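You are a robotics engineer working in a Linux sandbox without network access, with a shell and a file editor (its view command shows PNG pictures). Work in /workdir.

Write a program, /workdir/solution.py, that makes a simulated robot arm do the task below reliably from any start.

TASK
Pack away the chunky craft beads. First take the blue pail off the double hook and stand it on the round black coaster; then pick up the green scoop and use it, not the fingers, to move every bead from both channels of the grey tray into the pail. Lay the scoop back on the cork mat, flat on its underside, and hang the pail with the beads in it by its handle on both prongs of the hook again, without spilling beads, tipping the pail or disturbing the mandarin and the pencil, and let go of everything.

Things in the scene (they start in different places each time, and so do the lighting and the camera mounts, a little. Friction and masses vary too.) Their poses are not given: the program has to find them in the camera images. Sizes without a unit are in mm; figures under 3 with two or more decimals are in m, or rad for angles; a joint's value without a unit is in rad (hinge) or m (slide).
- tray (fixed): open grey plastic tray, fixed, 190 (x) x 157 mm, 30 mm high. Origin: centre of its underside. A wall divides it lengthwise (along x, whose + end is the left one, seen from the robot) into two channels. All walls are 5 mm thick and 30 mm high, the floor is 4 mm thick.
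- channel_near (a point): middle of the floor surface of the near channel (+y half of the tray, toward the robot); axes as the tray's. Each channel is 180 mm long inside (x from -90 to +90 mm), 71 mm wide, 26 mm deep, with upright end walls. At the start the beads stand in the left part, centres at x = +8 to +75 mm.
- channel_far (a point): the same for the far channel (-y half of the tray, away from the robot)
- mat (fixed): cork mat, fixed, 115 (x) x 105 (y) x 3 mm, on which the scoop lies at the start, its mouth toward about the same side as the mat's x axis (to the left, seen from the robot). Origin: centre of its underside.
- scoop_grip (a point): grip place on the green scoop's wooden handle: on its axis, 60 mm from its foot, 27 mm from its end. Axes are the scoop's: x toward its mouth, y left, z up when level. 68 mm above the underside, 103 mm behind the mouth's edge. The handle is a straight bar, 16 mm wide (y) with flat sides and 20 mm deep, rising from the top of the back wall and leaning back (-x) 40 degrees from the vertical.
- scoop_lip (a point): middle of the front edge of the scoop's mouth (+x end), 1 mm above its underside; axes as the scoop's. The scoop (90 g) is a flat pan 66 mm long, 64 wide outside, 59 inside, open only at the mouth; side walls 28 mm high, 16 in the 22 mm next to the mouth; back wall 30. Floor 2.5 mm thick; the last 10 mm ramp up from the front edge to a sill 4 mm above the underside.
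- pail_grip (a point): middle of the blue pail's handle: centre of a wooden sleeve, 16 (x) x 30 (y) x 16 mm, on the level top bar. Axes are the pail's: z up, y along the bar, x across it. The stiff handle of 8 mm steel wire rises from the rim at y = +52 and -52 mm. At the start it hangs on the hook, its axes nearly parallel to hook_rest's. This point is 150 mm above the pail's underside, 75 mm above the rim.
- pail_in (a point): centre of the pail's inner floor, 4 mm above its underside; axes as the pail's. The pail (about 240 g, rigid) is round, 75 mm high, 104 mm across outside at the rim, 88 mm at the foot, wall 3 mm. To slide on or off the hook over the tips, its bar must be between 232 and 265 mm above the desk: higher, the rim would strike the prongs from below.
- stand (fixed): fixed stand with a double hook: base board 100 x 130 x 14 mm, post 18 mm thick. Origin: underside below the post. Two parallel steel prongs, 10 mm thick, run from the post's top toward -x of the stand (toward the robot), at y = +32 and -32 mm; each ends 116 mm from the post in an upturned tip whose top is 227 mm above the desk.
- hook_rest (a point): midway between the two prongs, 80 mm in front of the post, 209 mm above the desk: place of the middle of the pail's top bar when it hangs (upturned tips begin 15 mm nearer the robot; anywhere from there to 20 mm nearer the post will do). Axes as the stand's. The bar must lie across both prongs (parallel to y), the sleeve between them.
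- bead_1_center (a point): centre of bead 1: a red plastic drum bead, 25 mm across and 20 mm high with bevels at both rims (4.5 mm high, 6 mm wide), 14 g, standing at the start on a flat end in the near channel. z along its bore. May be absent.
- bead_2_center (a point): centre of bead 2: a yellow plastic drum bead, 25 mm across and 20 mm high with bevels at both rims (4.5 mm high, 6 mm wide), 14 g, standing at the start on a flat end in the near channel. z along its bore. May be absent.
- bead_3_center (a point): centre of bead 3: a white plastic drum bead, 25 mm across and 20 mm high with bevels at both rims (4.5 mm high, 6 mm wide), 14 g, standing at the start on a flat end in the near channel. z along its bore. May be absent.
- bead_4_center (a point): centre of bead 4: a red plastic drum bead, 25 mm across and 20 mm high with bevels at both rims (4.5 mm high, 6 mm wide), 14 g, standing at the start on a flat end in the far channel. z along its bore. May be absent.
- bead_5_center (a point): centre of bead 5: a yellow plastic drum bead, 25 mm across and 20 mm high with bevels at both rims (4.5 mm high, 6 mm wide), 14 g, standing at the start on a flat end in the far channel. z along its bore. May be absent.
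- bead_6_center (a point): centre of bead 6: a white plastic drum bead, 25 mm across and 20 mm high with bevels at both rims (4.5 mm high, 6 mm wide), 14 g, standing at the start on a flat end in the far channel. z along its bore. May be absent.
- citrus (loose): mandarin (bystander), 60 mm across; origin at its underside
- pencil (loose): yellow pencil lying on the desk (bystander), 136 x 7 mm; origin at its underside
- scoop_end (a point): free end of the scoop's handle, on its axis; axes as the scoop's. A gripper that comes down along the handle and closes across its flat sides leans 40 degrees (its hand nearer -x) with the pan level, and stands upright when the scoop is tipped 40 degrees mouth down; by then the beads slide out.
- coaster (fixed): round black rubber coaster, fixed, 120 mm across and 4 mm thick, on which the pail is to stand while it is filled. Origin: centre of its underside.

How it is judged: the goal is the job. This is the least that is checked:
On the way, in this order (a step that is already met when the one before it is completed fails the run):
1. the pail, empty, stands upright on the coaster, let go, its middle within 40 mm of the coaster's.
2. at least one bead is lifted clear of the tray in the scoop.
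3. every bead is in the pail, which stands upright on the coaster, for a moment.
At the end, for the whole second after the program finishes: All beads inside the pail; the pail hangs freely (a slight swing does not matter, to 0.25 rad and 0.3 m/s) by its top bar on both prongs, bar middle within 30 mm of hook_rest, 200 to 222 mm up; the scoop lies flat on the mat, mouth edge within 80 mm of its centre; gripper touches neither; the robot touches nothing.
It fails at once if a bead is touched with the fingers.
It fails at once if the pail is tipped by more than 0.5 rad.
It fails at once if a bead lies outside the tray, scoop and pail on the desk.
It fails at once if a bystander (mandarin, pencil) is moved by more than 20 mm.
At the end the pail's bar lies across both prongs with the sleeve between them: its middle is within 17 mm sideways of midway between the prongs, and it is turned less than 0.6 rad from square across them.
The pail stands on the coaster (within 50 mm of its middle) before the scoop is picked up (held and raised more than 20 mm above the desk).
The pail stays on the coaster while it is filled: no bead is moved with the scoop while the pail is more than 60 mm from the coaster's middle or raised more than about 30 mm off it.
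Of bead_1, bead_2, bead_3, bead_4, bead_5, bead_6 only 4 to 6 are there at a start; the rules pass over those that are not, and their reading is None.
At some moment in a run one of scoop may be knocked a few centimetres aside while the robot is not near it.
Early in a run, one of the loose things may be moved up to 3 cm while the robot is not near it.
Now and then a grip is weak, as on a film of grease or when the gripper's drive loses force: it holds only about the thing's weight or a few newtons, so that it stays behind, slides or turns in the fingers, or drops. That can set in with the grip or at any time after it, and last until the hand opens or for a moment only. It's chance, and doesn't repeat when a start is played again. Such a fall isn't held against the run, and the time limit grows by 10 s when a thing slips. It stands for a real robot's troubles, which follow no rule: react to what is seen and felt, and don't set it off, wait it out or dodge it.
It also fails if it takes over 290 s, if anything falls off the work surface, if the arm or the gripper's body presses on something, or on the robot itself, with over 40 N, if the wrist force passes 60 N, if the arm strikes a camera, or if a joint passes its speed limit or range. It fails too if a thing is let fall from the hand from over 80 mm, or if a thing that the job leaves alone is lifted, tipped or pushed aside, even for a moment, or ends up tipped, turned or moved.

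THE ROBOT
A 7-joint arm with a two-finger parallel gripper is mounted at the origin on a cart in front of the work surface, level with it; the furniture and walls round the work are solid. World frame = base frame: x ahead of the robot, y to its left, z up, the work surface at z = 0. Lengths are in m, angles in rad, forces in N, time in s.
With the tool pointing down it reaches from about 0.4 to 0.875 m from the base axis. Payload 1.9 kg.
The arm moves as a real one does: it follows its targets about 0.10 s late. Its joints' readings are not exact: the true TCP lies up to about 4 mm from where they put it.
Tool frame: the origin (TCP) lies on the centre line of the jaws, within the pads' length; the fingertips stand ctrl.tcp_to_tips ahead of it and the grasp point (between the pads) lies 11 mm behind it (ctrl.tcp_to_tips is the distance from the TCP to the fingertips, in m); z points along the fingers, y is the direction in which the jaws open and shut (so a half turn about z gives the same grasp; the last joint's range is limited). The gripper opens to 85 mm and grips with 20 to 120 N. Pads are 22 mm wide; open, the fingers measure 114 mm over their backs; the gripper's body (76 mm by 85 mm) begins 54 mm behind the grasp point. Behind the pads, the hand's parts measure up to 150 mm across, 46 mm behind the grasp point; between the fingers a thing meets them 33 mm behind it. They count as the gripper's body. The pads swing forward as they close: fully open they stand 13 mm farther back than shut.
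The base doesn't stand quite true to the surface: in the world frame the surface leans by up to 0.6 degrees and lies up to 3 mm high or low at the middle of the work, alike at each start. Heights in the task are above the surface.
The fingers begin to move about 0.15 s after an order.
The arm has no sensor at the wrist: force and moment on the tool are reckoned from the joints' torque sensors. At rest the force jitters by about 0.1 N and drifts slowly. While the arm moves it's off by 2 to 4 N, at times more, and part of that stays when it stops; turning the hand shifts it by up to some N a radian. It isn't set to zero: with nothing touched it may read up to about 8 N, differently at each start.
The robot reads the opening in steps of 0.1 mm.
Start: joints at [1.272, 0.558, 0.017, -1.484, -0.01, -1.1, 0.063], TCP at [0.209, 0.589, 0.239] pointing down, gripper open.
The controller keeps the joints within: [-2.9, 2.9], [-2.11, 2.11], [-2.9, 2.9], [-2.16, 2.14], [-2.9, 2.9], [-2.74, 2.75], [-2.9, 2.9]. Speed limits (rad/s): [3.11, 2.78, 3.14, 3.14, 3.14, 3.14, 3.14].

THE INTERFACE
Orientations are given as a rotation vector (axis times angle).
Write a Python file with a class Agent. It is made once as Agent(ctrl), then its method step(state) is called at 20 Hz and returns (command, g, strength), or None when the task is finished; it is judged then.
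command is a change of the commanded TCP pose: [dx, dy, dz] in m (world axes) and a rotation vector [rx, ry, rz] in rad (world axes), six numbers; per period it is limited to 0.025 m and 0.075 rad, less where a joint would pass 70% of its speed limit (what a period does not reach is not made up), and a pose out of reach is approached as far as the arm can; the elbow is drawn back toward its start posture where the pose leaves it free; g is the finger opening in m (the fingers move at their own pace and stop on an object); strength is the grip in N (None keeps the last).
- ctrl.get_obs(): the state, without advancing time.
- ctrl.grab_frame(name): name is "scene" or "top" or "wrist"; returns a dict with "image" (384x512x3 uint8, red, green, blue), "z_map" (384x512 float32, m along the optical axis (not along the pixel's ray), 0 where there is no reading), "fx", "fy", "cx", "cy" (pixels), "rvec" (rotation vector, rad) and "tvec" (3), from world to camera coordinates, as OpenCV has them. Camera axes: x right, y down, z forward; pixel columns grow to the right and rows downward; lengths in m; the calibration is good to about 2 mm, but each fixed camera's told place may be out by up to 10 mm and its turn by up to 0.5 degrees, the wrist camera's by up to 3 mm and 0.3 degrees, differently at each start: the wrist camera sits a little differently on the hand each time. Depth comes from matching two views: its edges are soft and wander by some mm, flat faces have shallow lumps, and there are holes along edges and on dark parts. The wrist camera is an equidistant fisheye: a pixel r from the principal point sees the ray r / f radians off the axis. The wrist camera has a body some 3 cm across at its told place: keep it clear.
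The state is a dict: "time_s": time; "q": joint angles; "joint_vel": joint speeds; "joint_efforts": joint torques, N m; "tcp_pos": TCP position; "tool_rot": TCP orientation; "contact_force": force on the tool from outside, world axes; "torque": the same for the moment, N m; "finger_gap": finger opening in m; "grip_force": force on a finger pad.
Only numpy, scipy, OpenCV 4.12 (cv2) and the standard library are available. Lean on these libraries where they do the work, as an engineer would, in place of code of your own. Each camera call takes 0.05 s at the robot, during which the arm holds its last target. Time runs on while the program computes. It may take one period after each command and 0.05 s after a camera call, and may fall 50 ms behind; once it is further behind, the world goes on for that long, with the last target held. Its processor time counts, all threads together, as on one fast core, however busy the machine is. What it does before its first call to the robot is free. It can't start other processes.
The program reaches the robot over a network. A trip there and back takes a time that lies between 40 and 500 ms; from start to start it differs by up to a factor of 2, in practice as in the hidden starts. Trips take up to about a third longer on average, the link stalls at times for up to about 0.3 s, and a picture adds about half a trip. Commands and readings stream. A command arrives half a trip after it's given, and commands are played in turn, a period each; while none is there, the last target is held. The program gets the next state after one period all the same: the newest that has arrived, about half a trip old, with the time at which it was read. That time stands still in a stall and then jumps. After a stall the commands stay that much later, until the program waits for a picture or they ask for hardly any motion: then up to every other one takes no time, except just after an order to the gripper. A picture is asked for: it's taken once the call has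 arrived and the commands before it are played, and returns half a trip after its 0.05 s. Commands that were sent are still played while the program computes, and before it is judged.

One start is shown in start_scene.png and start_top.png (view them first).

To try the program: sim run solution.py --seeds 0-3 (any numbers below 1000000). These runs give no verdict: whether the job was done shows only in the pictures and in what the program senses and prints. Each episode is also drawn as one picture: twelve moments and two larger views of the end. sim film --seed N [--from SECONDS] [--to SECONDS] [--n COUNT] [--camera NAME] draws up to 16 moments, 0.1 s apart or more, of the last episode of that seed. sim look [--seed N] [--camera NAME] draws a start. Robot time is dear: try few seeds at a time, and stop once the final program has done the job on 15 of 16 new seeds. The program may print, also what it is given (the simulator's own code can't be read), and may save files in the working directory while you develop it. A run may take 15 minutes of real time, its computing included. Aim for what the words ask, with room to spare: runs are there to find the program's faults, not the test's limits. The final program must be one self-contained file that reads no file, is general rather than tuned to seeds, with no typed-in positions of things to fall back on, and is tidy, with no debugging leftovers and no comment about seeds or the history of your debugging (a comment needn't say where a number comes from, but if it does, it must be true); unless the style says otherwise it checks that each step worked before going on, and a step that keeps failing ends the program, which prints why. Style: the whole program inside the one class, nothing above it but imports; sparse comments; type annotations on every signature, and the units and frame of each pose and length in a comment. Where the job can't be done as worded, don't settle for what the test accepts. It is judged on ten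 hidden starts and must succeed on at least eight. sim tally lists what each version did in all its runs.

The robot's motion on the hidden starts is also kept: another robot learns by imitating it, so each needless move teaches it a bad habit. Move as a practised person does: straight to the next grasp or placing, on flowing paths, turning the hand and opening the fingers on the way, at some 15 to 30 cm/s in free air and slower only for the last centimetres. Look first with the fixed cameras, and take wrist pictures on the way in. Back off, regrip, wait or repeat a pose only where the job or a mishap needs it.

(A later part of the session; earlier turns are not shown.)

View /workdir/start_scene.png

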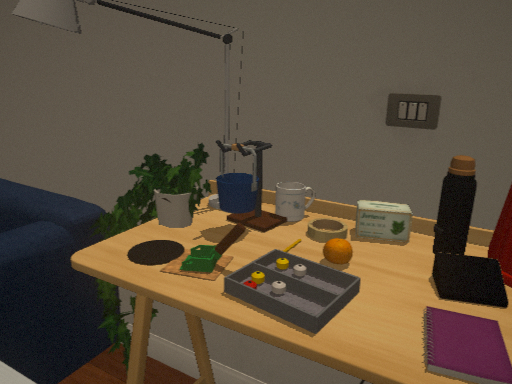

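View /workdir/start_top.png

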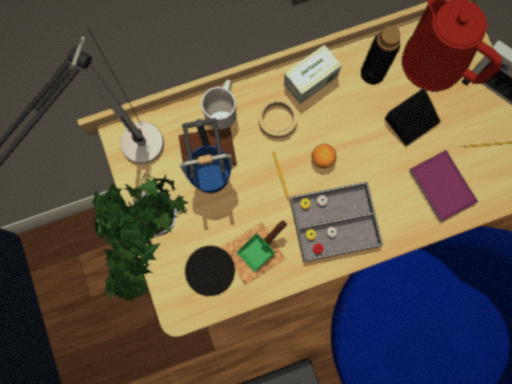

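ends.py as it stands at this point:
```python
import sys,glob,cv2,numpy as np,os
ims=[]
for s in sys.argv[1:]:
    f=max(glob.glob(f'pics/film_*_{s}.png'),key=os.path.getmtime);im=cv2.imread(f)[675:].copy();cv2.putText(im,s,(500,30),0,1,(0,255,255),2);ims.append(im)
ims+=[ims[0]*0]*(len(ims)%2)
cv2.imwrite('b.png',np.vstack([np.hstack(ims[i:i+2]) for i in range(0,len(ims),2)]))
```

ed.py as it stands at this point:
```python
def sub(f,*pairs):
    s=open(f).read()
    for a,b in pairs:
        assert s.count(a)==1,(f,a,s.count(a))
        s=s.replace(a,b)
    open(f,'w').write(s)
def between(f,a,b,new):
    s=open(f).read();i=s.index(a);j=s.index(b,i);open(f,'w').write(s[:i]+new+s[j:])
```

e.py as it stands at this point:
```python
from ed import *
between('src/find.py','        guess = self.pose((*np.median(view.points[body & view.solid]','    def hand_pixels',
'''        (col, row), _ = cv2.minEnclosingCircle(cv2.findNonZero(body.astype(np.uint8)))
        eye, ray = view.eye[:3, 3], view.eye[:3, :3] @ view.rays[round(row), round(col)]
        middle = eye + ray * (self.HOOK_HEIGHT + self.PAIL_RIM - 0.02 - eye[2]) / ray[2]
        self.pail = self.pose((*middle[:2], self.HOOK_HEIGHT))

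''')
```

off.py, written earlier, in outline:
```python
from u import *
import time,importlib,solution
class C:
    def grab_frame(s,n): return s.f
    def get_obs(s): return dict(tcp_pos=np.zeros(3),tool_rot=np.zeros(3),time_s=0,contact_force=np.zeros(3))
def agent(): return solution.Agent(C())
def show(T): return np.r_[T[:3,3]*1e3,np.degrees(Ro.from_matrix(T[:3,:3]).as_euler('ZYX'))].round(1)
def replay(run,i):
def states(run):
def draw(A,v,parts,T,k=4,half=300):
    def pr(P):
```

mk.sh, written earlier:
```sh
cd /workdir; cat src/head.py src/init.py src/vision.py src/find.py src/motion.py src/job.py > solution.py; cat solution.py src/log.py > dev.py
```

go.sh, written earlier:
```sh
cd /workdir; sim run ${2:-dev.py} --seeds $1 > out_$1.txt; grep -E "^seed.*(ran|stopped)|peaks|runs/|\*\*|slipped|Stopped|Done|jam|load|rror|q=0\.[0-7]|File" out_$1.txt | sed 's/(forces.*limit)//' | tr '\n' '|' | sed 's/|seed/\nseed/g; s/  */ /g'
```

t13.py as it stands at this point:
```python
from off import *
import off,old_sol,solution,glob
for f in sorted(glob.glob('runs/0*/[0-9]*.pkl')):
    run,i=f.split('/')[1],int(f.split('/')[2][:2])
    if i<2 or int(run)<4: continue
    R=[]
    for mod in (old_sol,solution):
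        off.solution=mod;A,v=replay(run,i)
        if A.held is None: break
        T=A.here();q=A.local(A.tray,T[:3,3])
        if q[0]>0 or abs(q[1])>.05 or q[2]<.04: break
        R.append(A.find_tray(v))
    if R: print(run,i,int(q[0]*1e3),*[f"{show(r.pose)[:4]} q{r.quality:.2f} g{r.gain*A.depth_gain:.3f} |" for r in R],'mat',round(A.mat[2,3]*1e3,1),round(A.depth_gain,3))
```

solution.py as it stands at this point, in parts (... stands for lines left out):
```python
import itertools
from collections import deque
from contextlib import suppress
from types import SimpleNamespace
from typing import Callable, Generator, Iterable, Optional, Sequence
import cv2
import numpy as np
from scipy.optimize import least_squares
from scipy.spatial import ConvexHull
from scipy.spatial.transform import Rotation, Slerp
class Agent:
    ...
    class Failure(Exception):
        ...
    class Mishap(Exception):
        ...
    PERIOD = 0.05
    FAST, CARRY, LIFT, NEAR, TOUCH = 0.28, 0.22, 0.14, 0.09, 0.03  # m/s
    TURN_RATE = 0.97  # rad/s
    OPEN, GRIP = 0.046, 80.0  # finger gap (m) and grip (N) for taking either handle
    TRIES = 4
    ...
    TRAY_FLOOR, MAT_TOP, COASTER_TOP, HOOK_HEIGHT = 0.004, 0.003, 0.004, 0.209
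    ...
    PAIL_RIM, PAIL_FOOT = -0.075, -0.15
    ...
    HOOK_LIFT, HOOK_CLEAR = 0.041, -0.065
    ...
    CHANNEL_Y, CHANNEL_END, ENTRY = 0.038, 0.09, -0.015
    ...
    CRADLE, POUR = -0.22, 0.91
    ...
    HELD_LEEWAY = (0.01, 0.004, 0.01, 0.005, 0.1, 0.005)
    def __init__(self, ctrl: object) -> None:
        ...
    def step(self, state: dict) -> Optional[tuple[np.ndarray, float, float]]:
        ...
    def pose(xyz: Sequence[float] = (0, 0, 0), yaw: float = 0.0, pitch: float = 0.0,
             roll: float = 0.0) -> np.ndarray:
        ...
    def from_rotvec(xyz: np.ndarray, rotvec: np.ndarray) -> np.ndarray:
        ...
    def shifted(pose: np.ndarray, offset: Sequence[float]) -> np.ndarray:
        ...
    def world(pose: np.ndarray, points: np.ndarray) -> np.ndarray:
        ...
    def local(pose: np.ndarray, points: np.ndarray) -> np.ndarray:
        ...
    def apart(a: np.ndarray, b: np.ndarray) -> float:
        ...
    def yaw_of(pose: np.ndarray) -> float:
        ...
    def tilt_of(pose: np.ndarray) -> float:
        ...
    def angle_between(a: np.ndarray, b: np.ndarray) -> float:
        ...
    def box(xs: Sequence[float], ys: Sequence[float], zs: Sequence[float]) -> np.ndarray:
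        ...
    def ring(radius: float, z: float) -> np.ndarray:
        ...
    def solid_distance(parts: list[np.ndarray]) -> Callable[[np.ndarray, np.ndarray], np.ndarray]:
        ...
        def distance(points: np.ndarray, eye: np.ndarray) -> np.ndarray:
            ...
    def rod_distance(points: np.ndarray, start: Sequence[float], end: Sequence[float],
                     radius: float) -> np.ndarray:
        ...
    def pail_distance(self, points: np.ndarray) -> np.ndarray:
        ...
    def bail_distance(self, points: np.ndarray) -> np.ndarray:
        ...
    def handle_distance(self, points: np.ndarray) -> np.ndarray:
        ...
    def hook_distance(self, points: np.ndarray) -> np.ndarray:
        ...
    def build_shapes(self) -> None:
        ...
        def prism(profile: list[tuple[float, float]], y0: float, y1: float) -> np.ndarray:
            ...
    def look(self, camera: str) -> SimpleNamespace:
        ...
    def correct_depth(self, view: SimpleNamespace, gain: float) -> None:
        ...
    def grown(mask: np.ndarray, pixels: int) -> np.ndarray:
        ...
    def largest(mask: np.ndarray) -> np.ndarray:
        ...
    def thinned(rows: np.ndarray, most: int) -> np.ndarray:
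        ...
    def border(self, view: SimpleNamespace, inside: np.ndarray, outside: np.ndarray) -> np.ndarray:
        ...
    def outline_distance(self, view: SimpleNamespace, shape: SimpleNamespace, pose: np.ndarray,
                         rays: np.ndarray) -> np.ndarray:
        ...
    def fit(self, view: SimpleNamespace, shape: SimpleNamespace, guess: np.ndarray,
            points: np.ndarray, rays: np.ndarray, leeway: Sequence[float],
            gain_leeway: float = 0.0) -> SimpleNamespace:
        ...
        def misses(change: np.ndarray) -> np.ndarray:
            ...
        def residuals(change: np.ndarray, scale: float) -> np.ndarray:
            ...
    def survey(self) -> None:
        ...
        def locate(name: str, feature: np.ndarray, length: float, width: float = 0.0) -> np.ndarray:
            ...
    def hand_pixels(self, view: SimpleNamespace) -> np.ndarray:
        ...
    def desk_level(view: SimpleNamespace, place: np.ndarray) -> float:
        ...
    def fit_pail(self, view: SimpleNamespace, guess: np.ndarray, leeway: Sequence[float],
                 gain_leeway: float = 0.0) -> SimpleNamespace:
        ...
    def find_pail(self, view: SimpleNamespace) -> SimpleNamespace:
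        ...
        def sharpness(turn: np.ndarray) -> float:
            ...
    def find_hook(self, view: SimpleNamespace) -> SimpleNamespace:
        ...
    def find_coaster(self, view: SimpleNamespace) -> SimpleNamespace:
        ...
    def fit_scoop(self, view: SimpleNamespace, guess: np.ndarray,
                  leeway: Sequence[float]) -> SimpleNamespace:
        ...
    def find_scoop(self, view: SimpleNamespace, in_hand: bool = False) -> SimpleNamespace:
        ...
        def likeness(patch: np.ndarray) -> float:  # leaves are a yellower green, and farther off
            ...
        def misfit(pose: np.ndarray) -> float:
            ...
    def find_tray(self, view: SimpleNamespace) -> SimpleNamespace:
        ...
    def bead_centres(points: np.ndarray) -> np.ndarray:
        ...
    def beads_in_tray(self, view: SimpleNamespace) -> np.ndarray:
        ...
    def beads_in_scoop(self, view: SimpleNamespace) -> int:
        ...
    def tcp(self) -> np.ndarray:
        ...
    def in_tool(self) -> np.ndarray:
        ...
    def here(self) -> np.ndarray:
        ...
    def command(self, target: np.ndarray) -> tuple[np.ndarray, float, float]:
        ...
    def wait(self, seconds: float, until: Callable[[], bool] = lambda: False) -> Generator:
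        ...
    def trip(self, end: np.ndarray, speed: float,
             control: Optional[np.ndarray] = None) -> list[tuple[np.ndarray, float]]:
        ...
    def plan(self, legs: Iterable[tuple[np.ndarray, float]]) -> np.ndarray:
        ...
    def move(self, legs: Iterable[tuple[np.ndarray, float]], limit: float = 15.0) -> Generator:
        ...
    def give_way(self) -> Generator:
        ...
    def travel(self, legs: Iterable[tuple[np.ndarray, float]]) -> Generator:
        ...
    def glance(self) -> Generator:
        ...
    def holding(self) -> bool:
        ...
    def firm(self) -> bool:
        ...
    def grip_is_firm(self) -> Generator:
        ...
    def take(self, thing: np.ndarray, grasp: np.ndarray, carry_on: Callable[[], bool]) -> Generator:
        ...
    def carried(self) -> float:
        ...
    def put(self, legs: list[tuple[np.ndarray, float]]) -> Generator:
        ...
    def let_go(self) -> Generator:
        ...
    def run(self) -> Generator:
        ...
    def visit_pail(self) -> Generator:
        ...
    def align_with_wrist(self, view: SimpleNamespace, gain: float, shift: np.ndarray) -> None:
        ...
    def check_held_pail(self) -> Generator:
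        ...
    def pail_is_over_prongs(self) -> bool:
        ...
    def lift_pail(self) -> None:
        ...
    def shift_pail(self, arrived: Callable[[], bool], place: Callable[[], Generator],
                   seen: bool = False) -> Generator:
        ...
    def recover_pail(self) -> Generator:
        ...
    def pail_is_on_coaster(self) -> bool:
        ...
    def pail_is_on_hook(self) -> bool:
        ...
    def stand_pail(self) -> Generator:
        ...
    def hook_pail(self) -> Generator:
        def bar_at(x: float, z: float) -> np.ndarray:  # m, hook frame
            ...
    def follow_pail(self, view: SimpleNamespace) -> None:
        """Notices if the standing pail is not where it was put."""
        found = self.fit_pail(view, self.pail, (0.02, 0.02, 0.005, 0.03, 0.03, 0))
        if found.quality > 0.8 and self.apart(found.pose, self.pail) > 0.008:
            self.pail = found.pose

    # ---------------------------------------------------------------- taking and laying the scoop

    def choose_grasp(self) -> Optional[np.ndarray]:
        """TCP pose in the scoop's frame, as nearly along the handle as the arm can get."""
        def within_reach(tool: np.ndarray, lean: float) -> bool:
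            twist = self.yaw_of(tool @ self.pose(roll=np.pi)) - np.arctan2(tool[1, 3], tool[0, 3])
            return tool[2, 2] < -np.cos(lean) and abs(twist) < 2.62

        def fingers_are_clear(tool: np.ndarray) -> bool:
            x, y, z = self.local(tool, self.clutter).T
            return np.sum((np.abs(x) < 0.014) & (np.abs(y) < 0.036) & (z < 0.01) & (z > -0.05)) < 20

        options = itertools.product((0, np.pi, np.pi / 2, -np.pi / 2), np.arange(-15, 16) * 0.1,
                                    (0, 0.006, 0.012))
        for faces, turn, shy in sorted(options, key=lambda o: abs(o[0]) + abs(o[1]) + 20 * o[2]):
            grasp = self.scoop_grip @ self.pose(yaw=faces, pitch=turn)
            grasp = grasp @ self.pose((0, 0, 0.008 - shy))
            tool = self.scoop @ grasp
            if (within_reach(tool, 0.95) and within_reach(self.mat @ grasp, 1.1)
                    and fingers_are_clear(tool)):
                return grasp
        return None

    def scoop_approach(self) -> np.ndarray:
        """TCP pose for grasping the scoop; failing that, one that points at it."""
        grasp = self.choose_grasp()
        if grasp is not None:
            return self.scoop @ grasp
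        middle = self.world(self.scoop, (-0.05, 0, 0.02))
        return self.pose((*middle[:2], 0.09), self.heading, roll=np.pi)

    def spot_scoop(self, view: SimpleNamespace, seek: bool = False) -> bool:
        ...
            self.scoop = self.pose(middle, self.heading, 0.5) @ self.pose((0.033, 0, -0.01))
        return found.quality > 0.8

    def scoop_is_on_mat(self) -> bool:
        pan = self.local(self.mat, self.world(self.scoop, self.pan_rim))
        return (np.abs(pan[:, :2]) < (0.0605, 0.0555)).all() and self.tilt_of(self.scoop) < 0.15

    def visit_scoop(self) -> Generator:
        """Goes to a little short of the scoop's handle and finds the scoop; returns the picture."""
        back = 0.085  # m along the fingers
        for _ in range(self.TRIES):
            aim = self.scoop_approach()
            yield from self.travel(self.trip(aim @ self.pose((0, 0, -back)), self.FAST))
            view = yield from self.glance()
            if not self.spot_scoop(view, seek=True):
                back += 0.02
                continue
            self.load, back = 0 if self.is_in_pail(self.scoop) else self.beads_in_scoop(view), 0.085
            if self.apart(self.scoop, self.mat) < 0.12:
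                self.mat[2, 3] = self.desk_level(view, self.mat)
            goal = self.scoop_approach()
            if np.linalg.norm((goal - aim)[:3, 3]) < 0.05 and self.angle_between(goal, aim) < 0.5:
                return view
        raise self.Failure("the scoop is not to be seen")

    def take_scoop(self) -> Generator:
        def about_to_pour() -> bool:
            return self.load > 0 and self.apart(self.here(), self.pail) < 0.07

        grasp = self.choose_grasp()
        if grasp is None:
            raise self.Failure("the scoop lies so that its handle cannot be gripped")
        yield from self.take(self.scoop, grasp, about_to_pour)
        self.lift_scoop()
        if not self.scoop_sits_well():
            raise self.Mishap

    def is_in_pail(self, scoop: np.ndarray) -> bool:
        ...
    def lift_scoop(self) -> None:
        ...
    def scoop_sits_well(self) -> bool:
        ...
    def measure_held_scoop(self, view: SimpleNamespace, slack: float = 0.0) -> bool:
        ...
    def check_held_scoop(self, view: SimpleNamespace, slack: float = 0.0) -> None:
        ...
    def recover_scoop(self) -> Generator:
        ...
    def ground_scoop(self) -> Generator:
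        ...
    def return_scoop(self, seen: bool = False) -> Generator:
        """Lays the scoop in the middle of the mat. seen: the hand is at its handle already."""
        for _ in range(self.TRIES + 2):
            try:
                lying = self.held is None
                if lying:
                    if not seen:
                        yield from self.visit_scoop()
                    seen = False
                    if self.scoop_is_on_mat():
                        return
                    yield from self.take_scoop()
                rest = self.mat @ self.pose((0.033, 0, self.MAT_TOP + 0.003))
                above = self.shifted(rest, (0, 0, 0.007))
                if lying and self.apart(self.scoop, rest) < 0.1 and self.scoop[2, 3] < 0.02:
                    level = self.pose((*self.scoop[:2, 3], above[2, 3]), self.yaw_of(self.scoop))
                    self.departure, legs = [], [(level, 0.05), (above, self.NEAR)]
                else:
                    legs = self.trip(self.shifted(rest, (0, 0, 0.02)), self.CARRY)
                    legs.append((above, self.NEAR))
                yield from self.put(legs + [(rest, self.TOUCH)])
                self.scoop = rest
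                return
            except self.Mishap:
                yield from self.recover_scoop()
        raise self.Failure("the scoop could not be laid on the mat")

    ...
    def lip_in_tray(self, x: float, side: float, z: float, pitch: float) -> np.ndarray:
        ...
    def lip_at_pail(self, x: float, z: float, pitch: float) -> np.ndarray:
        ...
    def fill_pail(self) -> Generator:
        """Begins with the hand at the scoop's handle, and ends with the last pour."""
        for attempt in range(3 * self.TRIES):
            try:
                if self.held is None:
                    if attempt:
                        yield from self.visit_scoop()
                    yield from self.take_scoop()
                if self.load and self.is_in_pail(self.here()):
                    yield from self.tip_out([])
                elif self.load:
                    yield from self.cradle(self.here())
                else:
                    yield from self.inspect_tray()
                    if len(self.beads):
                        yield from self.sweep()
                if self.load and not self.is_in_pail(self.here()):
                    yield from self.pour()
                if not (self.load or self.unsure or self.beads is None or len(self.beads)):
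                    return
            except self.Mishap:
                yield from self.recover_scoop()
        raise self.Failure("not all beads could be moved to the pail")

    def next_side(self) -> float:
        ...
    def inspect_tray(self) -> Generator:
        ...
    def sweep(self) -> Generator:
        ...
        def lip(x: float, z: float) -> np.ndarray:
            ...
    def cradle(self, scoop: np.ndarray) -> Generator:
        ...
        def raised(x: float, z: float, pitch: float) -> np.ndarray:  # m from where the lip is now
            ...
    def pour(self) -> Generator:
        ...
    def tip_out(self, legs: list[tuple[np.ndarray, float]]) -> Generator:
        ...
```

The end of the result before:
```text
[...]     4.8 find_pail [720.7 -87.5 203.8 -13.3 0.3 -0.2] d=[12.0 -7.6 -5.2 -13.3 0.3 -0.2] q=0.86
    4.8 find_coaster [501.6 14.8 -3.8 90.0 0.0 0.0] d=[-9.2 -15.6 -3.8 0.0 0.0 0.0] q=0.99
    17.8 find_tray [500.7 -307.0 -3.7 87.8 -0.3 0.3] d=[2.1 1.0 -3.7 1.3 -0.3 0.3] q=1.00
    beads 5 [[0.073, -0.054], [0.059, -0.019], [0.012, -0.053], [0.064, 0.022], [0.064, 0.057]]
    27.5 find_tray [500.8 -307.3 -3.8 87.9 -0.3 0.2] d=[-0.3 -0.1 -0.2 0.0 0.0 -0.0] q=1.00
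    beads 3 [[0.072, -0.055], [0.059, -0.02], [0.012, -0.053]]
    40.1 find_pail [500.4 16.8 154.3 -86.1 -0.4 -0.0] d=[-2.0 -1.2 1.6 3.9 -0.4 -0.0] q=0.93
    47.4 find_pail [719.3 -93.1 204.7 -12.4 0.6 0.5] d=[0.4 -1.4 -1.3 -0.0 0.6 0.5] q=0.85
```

```bash
cd /workdir && for s in 708 724 620 718; do sh go.sh $s | sed 's/| [0-9.]* held True load \([0-9]\)[^|]*/ L\1/g'; echo; grep -o "find_[a-z]* .*q=.*" out_$s.txt | sed 's/\[.*q=//' | tr '\n' ' '; echo; done
```

```text
seed 708: ran (60.1 s, 1.62 s of it while the program computed)| peaks : {'wrist_N': 9.84, 'joint_speed': 0.6}| /workdir/runs/034 L0 L3 L0 L0 L3 L1 L0| ** 54.60 weak: gap 0.0156 force 25, 1.85 s after grip| Done.|
find_pail 0.89 find_hook 0.97 find_coaster 1.00 find_scoop 0.96 find_scoop 1.00 find_tray 1.00 find_tray 1.00 find_pail 0.95 find_scoop 0.95 find_scoop 1.00 find_pail 0.93 find_pail 0.85 find_scoop 0.90 
seed 724: ran (60.17 s, 1.38 s of it while the program computed)| peaks : {'wrist_N': 16.42, 'joint_speed': 0.53}| /workdir/runs/035| The pail slipped or met something.| ** 6.85 weak: gap 0.0156 force 25, 0.29 s after grip L0 L2 L0 L0 L2 L0| Done.|
find_pail 0.86 find_hook 1.00 find_coaster 0.98 find_scoop 0.97 find_scoop 1.00 find_tray 1.00 find_tray 1.00 find_pail 0.90 find_scoop 0.97 find_scoop 1.00 find_pail 0.93 find_pail 0.83 find_scoop 0.95 
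seed 620: ran (59.03 s, 1.42 s of it while the program computed)| peaks : {'wrist_N': 9.91, 'joint_speed': 0.56}| /workdir/runs/036 L0 L3 L0 L0 L3 L0| Done.|
find_pail 0.86 find_hook 1.00 find_coaster 1.00 find_scoop 0.98 find_scoop 1.00 find_tray 1.00 find_tray 1.00 find_pail 0.96 find_scoop 0.92 find_scoop 1.00 find_pail 0.98 find_pail 0.81 find_scoop 0.94 
seed 718: ran (58.32 s, 1.43 s of it while the program computed)| peaks : {'wrist_N': 9.8, 'joint_speed': 0.55}| /workdir/runs/037 L0 L3 L0 L0 L3 L0| Done.|
find_pail 0.87 find_hook 1.00 find_coaster 0.94 find_scoop 0.96 find_scoop 1.00 find_tray 1.00 find_tray 1.00 find_pail 0.96 find_scoop 0.93 find_scoop 1.00 find_pail 0.98 find_pail 0.86 find_scoop 0.93
```

```bash
cd /workdir && awk 'length>100' solution.py; grep -c "self.largest\|def largest" solution.py; md5sum solution.py; sh go.sh 800-803 solution.py; rm b.png; python3 ends.py 800 801 802 803
```

View /workdir/b.png

```text
2
3922619203139c2a7cd91b3cef935fb6  solution.py
seed 800: ran (54.7 s, 1.43 s of it while the program computed)| peaks : {'wrist_N': 8.07, 'joint_speed': 0.51}| Done.
seed 801: stopped at 48.08 s: the arm or the gripper's body pressed on something with over 40 N (gripper body on stand_c4) (48.08 s, 1.13 s of it while the program computed)| peaks : {'wrist_N': 42.73, 'joint_speed': 0.51}| The pail slipped or met something.
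seed 802: ran (58.8 s, 1.57 s of it while the program computed)| peaks : {'wrist_N': 6.62, 'joint_speed': 0.68}| Done.
seed 803: ran (48.72 s, 1.26 s of it while the program computed)| peaks : {'wrist_N': 6.68, 'joint_speed': 0.54}| Done.|
```

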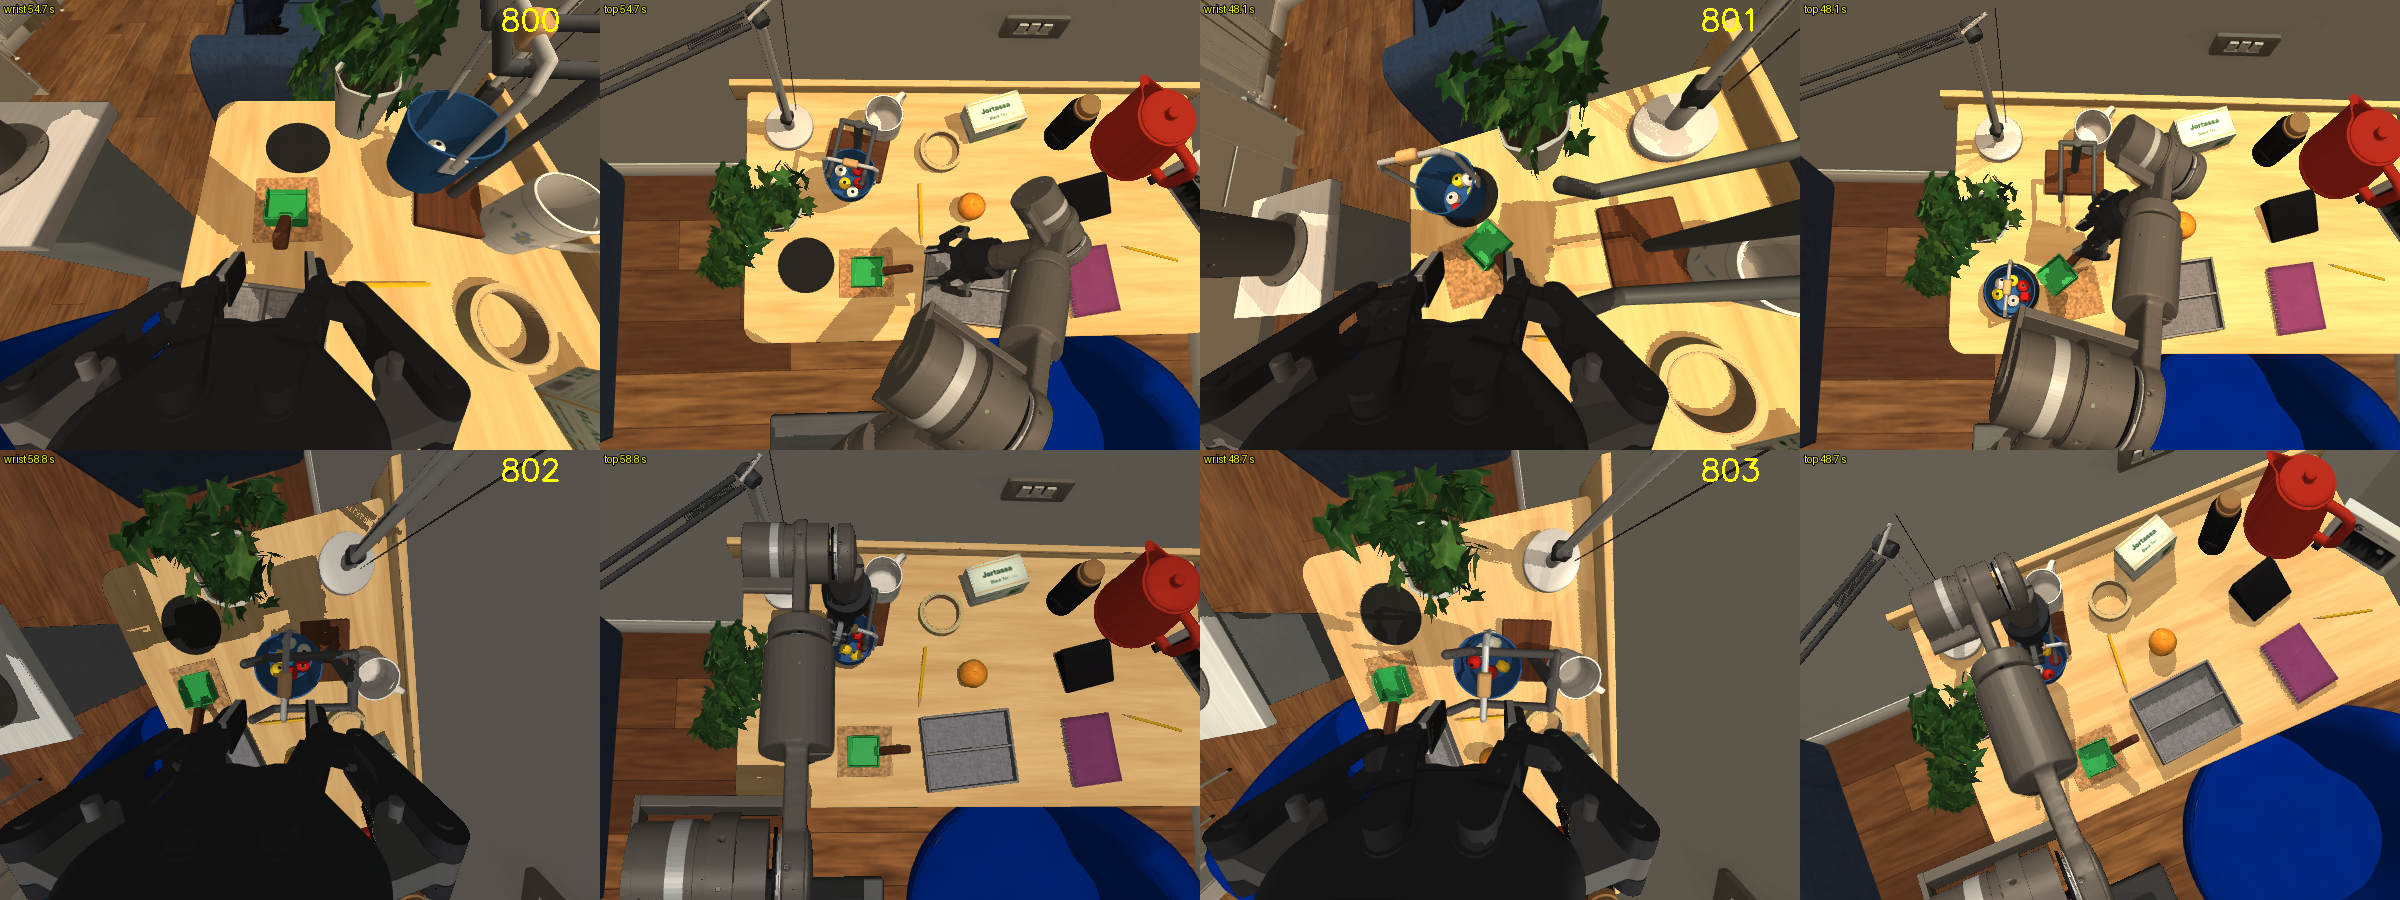

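```bash
cd /workdir && cp solution.py old_sol.py && cat > e.py <<'EOF'
from ed import *
between('src/job.py','    def choose_grasp','    def scoop_approach','''    def obstacles(self) -> np.ndarray:
        """Points (m) on the hook and the pail that the hand must keep off to get at the scoop."""
        prongs = np.vstack([self.box(np.linspace(-0.01, 0.085, 6), (-0.035, 0.035), (0,)),
                            self.box((-0.038,), (-0.035, 0.035), (0.016,))])
        pail = np.vstack([self.box((0,), (-0.055, 0, 0.055), (0, -0.03, -0.06)),
                          self.ring(0.052, self.PAIL_RIM), self.ring(0.048, -0.11)])
        points = self.world(self.hook, prongs)
        if self.is_in_pail(self.scoop):
            return points
        return np.vstack([points, self.world(self.pail, pail)])

    def clearance(self, tools: Iterable[np.ndarray], points: np.ndarray) -> float:
        """Least distance (m) from the open hand, the wrist and its camera to the points."""
        inner = np.vstack([self.local(tool, points) for tool in tools])
        camera = np.linalg.inv(self.tool_in_camera)[:3, 3]
        rods = (((0, -0.025, -0.01), (0, 0.025, -0.01), 0.018),  # m, tool frame
                ((0, -0.05, -0.06), (0, 0.05, -0.06), 0.028),
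                ((0, 0, -0.11), (0, 0, -0.35), 0.055), ((0, 0, camera[2]), camera, 0.022))
        return float(min(self.rod_distance(inner, *rod).min() for rod in rods))

    def choose_grasp(self) -> Optional[np.ndarray]:
        """TCP pose in the scoop's frame, as nearly along the handle as there is room for."""
        def within_reach(tool: np.ndarray, lean: float) -> bool:
            twist = self.yaw_of(tool @ self.pose(roll=np.pi)) - np.arctan2(tool[1, 3], tool[0, 3])
            return tool[2, 2] < -np.cos(lean) and abs(twist) < 2.62

        def fingers_are_clear(tool: np.ndarray) -> bool:
            x, y, z = self.local(tool, self.clutter).T
            return np.sum((np.abs(x) < 0.014) & (np.abs(y) < 0.036) & (z < 0.01) & (z > -0.05)) < 20

        points, best, most = self.obstacles(), None, 0.0
        backs = [self.pose((0, 0, -back)) for back in (0, 0.03, 0.06, 0.09)]
        options = itertools.product((0, np.pi, np.pi / 2, -np.pi / 2), np.arange(-15, 16) * 0.1,
                                    (0, 0.006, 0.012))
        for faces, turn, shy in sorted(options, key=lambda o: abs(o[0]) + abs(o[1]) + 20 * o[2]):
            grasp = self.scoop_grip @ self.pose(yaw=faces, pitch=turn)
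            grasp = grasp @ self.pose((0, 0, 0.008 - shy))
            tool = self.scoop @ grasp
            if (within_reach(tool, 0.95) and within_reach(self.mat @ grasp, 1.1)
                    and fingers_are_clear(tool)):
                room = self.clearance(tool @ backs, points)
                if room > self.ROOM:
                    return grasp
                if room > most + 0.002:
                    best, most = grasp, room
        return best

''')
sub('src/job.py',
('''            yield from self.travel(self.trip(aim @ self.pose((0, 0, -back)), self.FAST))
''','''            yield from self.travel(self.clear_trip(aim @ self.pose((0, 0, -back))))
'''),
('''    def visit_scoop(self)''','''    def clear_trip(self, end: np.ndarray) -> list[tuple[np.ndarray, float]]:
        """A trip of the empty hand, drawn up and toward the base if hook or pail is in its way."""
        departure, points, trips = self.departure, self.obstacles(), []
        top = max(end[2, 3], (departure[-1][0] if departure else self.target)[2, 3])
        for pull in (0, 0.05, 0.1, 0.16):
            self.departure = list(departure)
            control = np.r_[end[:2, 3] * (1 - pull), top + pull] if pull else None
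            legs = self.trip(end, self.FAST, control)
            rooms = [self.clearance([pose], points) for pose, _ in legs[len(departure):]]
            if min(rooms) >= min(self.ROOM, rooms[0], rooms[-1]):
                return legs
            trips.append((min(rooms), legs))
        return max(trips, key=lambda trip: trip[0])[1]

    def visit_scoop(self)'''),
('''    def take_scoop(self) -> Generator:
''','''    def take_scoop(self, to_use: bool) -> Generator:
        """Grips the scoop. A grip askew will do only for shifting a level scoop."""
'''),
('''        if not self.scoop_sits_well():
            raise self.Mishap

    def is_in''','''        if (to_use or self.tilt_of(self.scoop) > 0.35) and not self.scoop_sits_well():
            raise self.Mishap

    def is_in'''),
('''                        return
                    yield from self.take_scoop()''','''                        return
                    yield from self.take_scoop(to_use=False)'''),
('yield from self.take_scoop()','yield from self.take_scoop(to_use=True)'),
('''                if lying and self.apart(self.scoop, rest) < 0.1 and self.scoop[2, 3] < 0.02:''',
'''                beside = self.apart(self.scoop, rest) < 0.1 and self.scoop[2, 3] < 0.02
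                if lying and beside and self.tilt_of(self.scoop) < 0.35:'''))
sub('src/init.py',('    TRIES = 4\n','    ROOM = 0.02  # m between the hand and what it passes\n    TRIES = 4\n'))
EOF
python3 e.py; sh mk.sh; cat > t22.py <<'EOF'
from off import *
import glob
A,v=replay('037',4);print(np.linalg.inv(A.tool_in_camera)[:3,3])
for f in sorted(glob.glob('runs/0*/[0-9]*.pkl')):
    run,i=f.split('/')[1],int(f.split('/')[2][:2])
    if i<3 or int(run)<18: continue
    A,v=replay(run,i)
    if A.held is not None or A.target[2,2]<-.97: continue
    A.spot_scoop(v);t=time.process_time();g=A.choose_grasp();t=time.process_time()-t
    print(run,i,show(A.scoop)[[0,1,3]],'pail z',round(A.pail[2,3],2),'room',round(A.clearance([A.scoop@A.scoop_grasp@A.pose((0,0,-b)) for b in (0,.03,.06,.09)],A.obstacles())*1e3),'turn',None if g is None else round(A.angle_between(g,A.scoop_grasp),2),round(t,3))
EOF
python3 t22.py; sh go.sh 801 | sed 's/| [0-9.]* held True load \([0-9]\)[^|]*/ L\1/g'; grep find_ out_801.txt
```

```text
[ 0.0717  0.019  -0.1357]
018 4 [478.4 -51.7  83.4] pail z 0.15 room 107 turn 0.0 0.002
019 4 [517.6 -54.8  83.5] pail z 0.16 room 116 turn 0.0 0.002
019 8 [525.2  -2.4  86.2] pail z 0.16 room 120 turn 0.0 0.001
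020 4 [500.2 -48.8  88.2] pail z 0.15 room 113 turn 0.0 0.014
020 6 [ 437.4 -356.7  137.7] pail z 0.15 room 214 turn 1.72 0.096
020 7 [ 438.  -353.4  136. ] pail z 0.15 room 217 turn 1.69 0.017
020 9 [482.8 -78.9  88.8] pail z 0.15 room 145 turn 0.0 0.002
020 17 [417.6 -78.   75. ] pail z 0.15 room 179 turn 0.0 0.013
021 4 [517.7 -54.6  83.4] pail z 0.15 room 118 turn 0.0 0.014
021 8 [523.3  -0.2  86.2] pail z 0.15 room 121 turn 0.0 0.001
022 4 [493.4 -75.3  92.7] pail z 0.15 room 137 turn 0.0 0.014
022 14 [ 480.4 -105.7   87.1] pail z 0.21 room 190 turn 0.0 0.014
022 15 [ 475.2 -105.8   86.8] pail z 0.21 room 194 turn 0.0 0.014
022 16 [488.4 -70.3  86.8] pail z 0.21 room 145 turn 0.0 0.002
023 4 [497.9 -60.8  79.4] pail z 0.15 room 113 turn 0.0 0.002
023 14 [508.1 -45.1 114.6] pail z 0.2 room 44 turn 0.0 0.009
023 15 [490.2 -62.3  82.7] pail z 0.2 room 146 turn 0.0 0.013
024 4 [534.3 -71.6  79. ] pail z 0.16 room 124 turn 0.0 0.013
024 12 [ 542.1 -117.9   80.6] pail z 0.15 room 180 turn 0.0 0.002
025 4 [507.1 -66.9 113.3] pail z 0.15 room 102 turn 0.0 0.001
025 12 [581.5 -99.9 106.6] pail z 0.16 room 126 turn 0.0 0.001
026 4 [501.5 -70.9 106.4] pail z 0.15 room 103 turn 0.0 0.014
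027 4 [473.4 -67.4 104.8] pail z 0.15 room 124 turn 0.0 0.002
027 18 [534.5 -60.6 111.5] pail z 0.15 room 56 turn 0.0 0.001
028 4 [472.9 -67.5 105.1] pail z 0.15 room 123 turn 0.0 0.001
028 14 [534.  -60.  111.7] pail z 0.2 room 28 turn 0.0 0.001
028 15 [533.5 -60.4 111.5] pail z 0.2 room 29 turn 0.0 0.001
028 16 [485.2 -57.1  96.8] pail z 0.2 room 105 turn 0.0 0.001
029 4 [513.4 -66.9  91.5] pail z 0.15 room 118 turn 0.0 0.001
029 13 [524.6 -89.3  74.3] pail z 0.15 room 136 turn 0.0 0.002
030 4 [490.9 -62.7  76.2] pail z 0.15 room 121 turn 0.0 0.002
031 4 [523.6 -74.4  75.5] pail z 0.15 room 125 turn 0.0 0.013
031 12 [544.1 -87.1  94.7] pail z 0.16 room 106 turn 0.0 0.002
032 4 [523.5 -74.2  75.5] pail z 0.15 room 125 turn 0.0 0.001
032 12 [542.9 -87.5  95.3] pail z 0.15 room 105 turn 0.0 0.013
033 4 [526.4 -67.5  82.1] pail z 0.15 room 114 turn 0.0 0.001
034 4 [483.8 -60.4 111.9] pail z 0.15 room 103 turn 0.0 0.001
034 13 [422.5 -95.4  89. ] pail z 0.15 room 168 turn 0.0 0.001
035 5 [486.4 -72.8  96.5] pail z 0.15 room 141 turn 0.0 0.001
035 13 [511. -20.  96.] pail z 0.15 room 88 turn 0.0 0.013
036 4 [477.4 -57.3 108. ] pail z 0.15 room 112 turn 0.0 0.001
036 12 [ 507.7 -104.8   93.6] pail z 0.15 room 179 turn 0.0 0.001
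037 4 [501.7 -71.   97.3] pail z 0.15 room 136 turn 0.0 0.001
037 12 [550.1 -85.   92.7] pail z 0.15 room 116 turn 0.0 0.001
seed 801: ran (61.17 s, 1.57 s of it while the program computed)| peaks : {'wrist_N': 7.73, 'joint_speed': 0.51}| /workdir/runs/038 L0 L3 L1 L0 L0 L3 L0| Done.|    4.8 find_pail [708.0 -104.2 205.1 -2.0 1.5 0.5] d=[-13.1 -6.1 -3.9 -2.0 1.5 0.5] q=0.84
    4.8 find_hook [705.4 -104.8 207.6 1.4 0.0 0.0] d=[-2.7 -0.7 2.4 3.4 -1.5 -0.6] q=0.99
    4.8 find_coaster [512.1 31.8 -1.6 90.0 0.0 0.0] d=[-4.2 15.9 -1.6 0.0 0.0 0.0] q=1.00
    9.9 find_scoop [507.0 -76.1 3.3 110.8 -0.4 -0.1] d=[-0.3 -6.9 0.3 0.1 -0.4 -0.1] q=0.97
    14.5 find_scoop [504.9 -74.0 3.4 110.5 -0.8 -0.3] d=[2.7 1.2 0.1 -0.3 -0.4 -0.2] q=1.00
    18.3 find_tray [499.3 -318.0 -0.6 99.1 -0.7 0.4] d=[3.5 -5.7 -0.6 2.2 -0.7 0.4] q=1.00
    28.7 find_tray [499.4 -318.7 -0.1 99.1 -0.6 0.4] d=[-0.7 -0.0 0.5 0.0 0.1 0.1] q=1.00
    41.6 find_pail [512.3 28.7 156.6 -88.8 0.5 -0.2] d=[3.1 0.4 2.0 4.1 0.5 -0.2] q=0.92
    41.6 find_scoop [528.7 -39.1 5.9 130.1 -2.7 4.1] d=[23.1 -40.1 0.2 26.3 -2.7 4.1] q=0.98
    45.0 find_scoop [525.6 -39.6 6.9 130.4 -3.0 4.1] d=[1.7 2.8 0.8 0.3 -0.2 0.1] q=0.96
    52.0 find_pail [511.1 29.6 156.2 -89.7 -0.0 0.5] d=[-0.8 -1.2 -0.4 -0.9 -0.5 0.7] q=0.95
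    59.6 find_pail [708.3 -104.9 207.1 0.4 2.4 0.1] d=[2.9 -0.2 -0.5 -0.9 2.4 0.1] q=0.84
    59.6 find_scoop [494.0 -72.5 4.3 103.7 -0.5 -1.0] d=[-1.1 1.5 -3.3 -0.0 -0.5 -1.0] q=0.94
```

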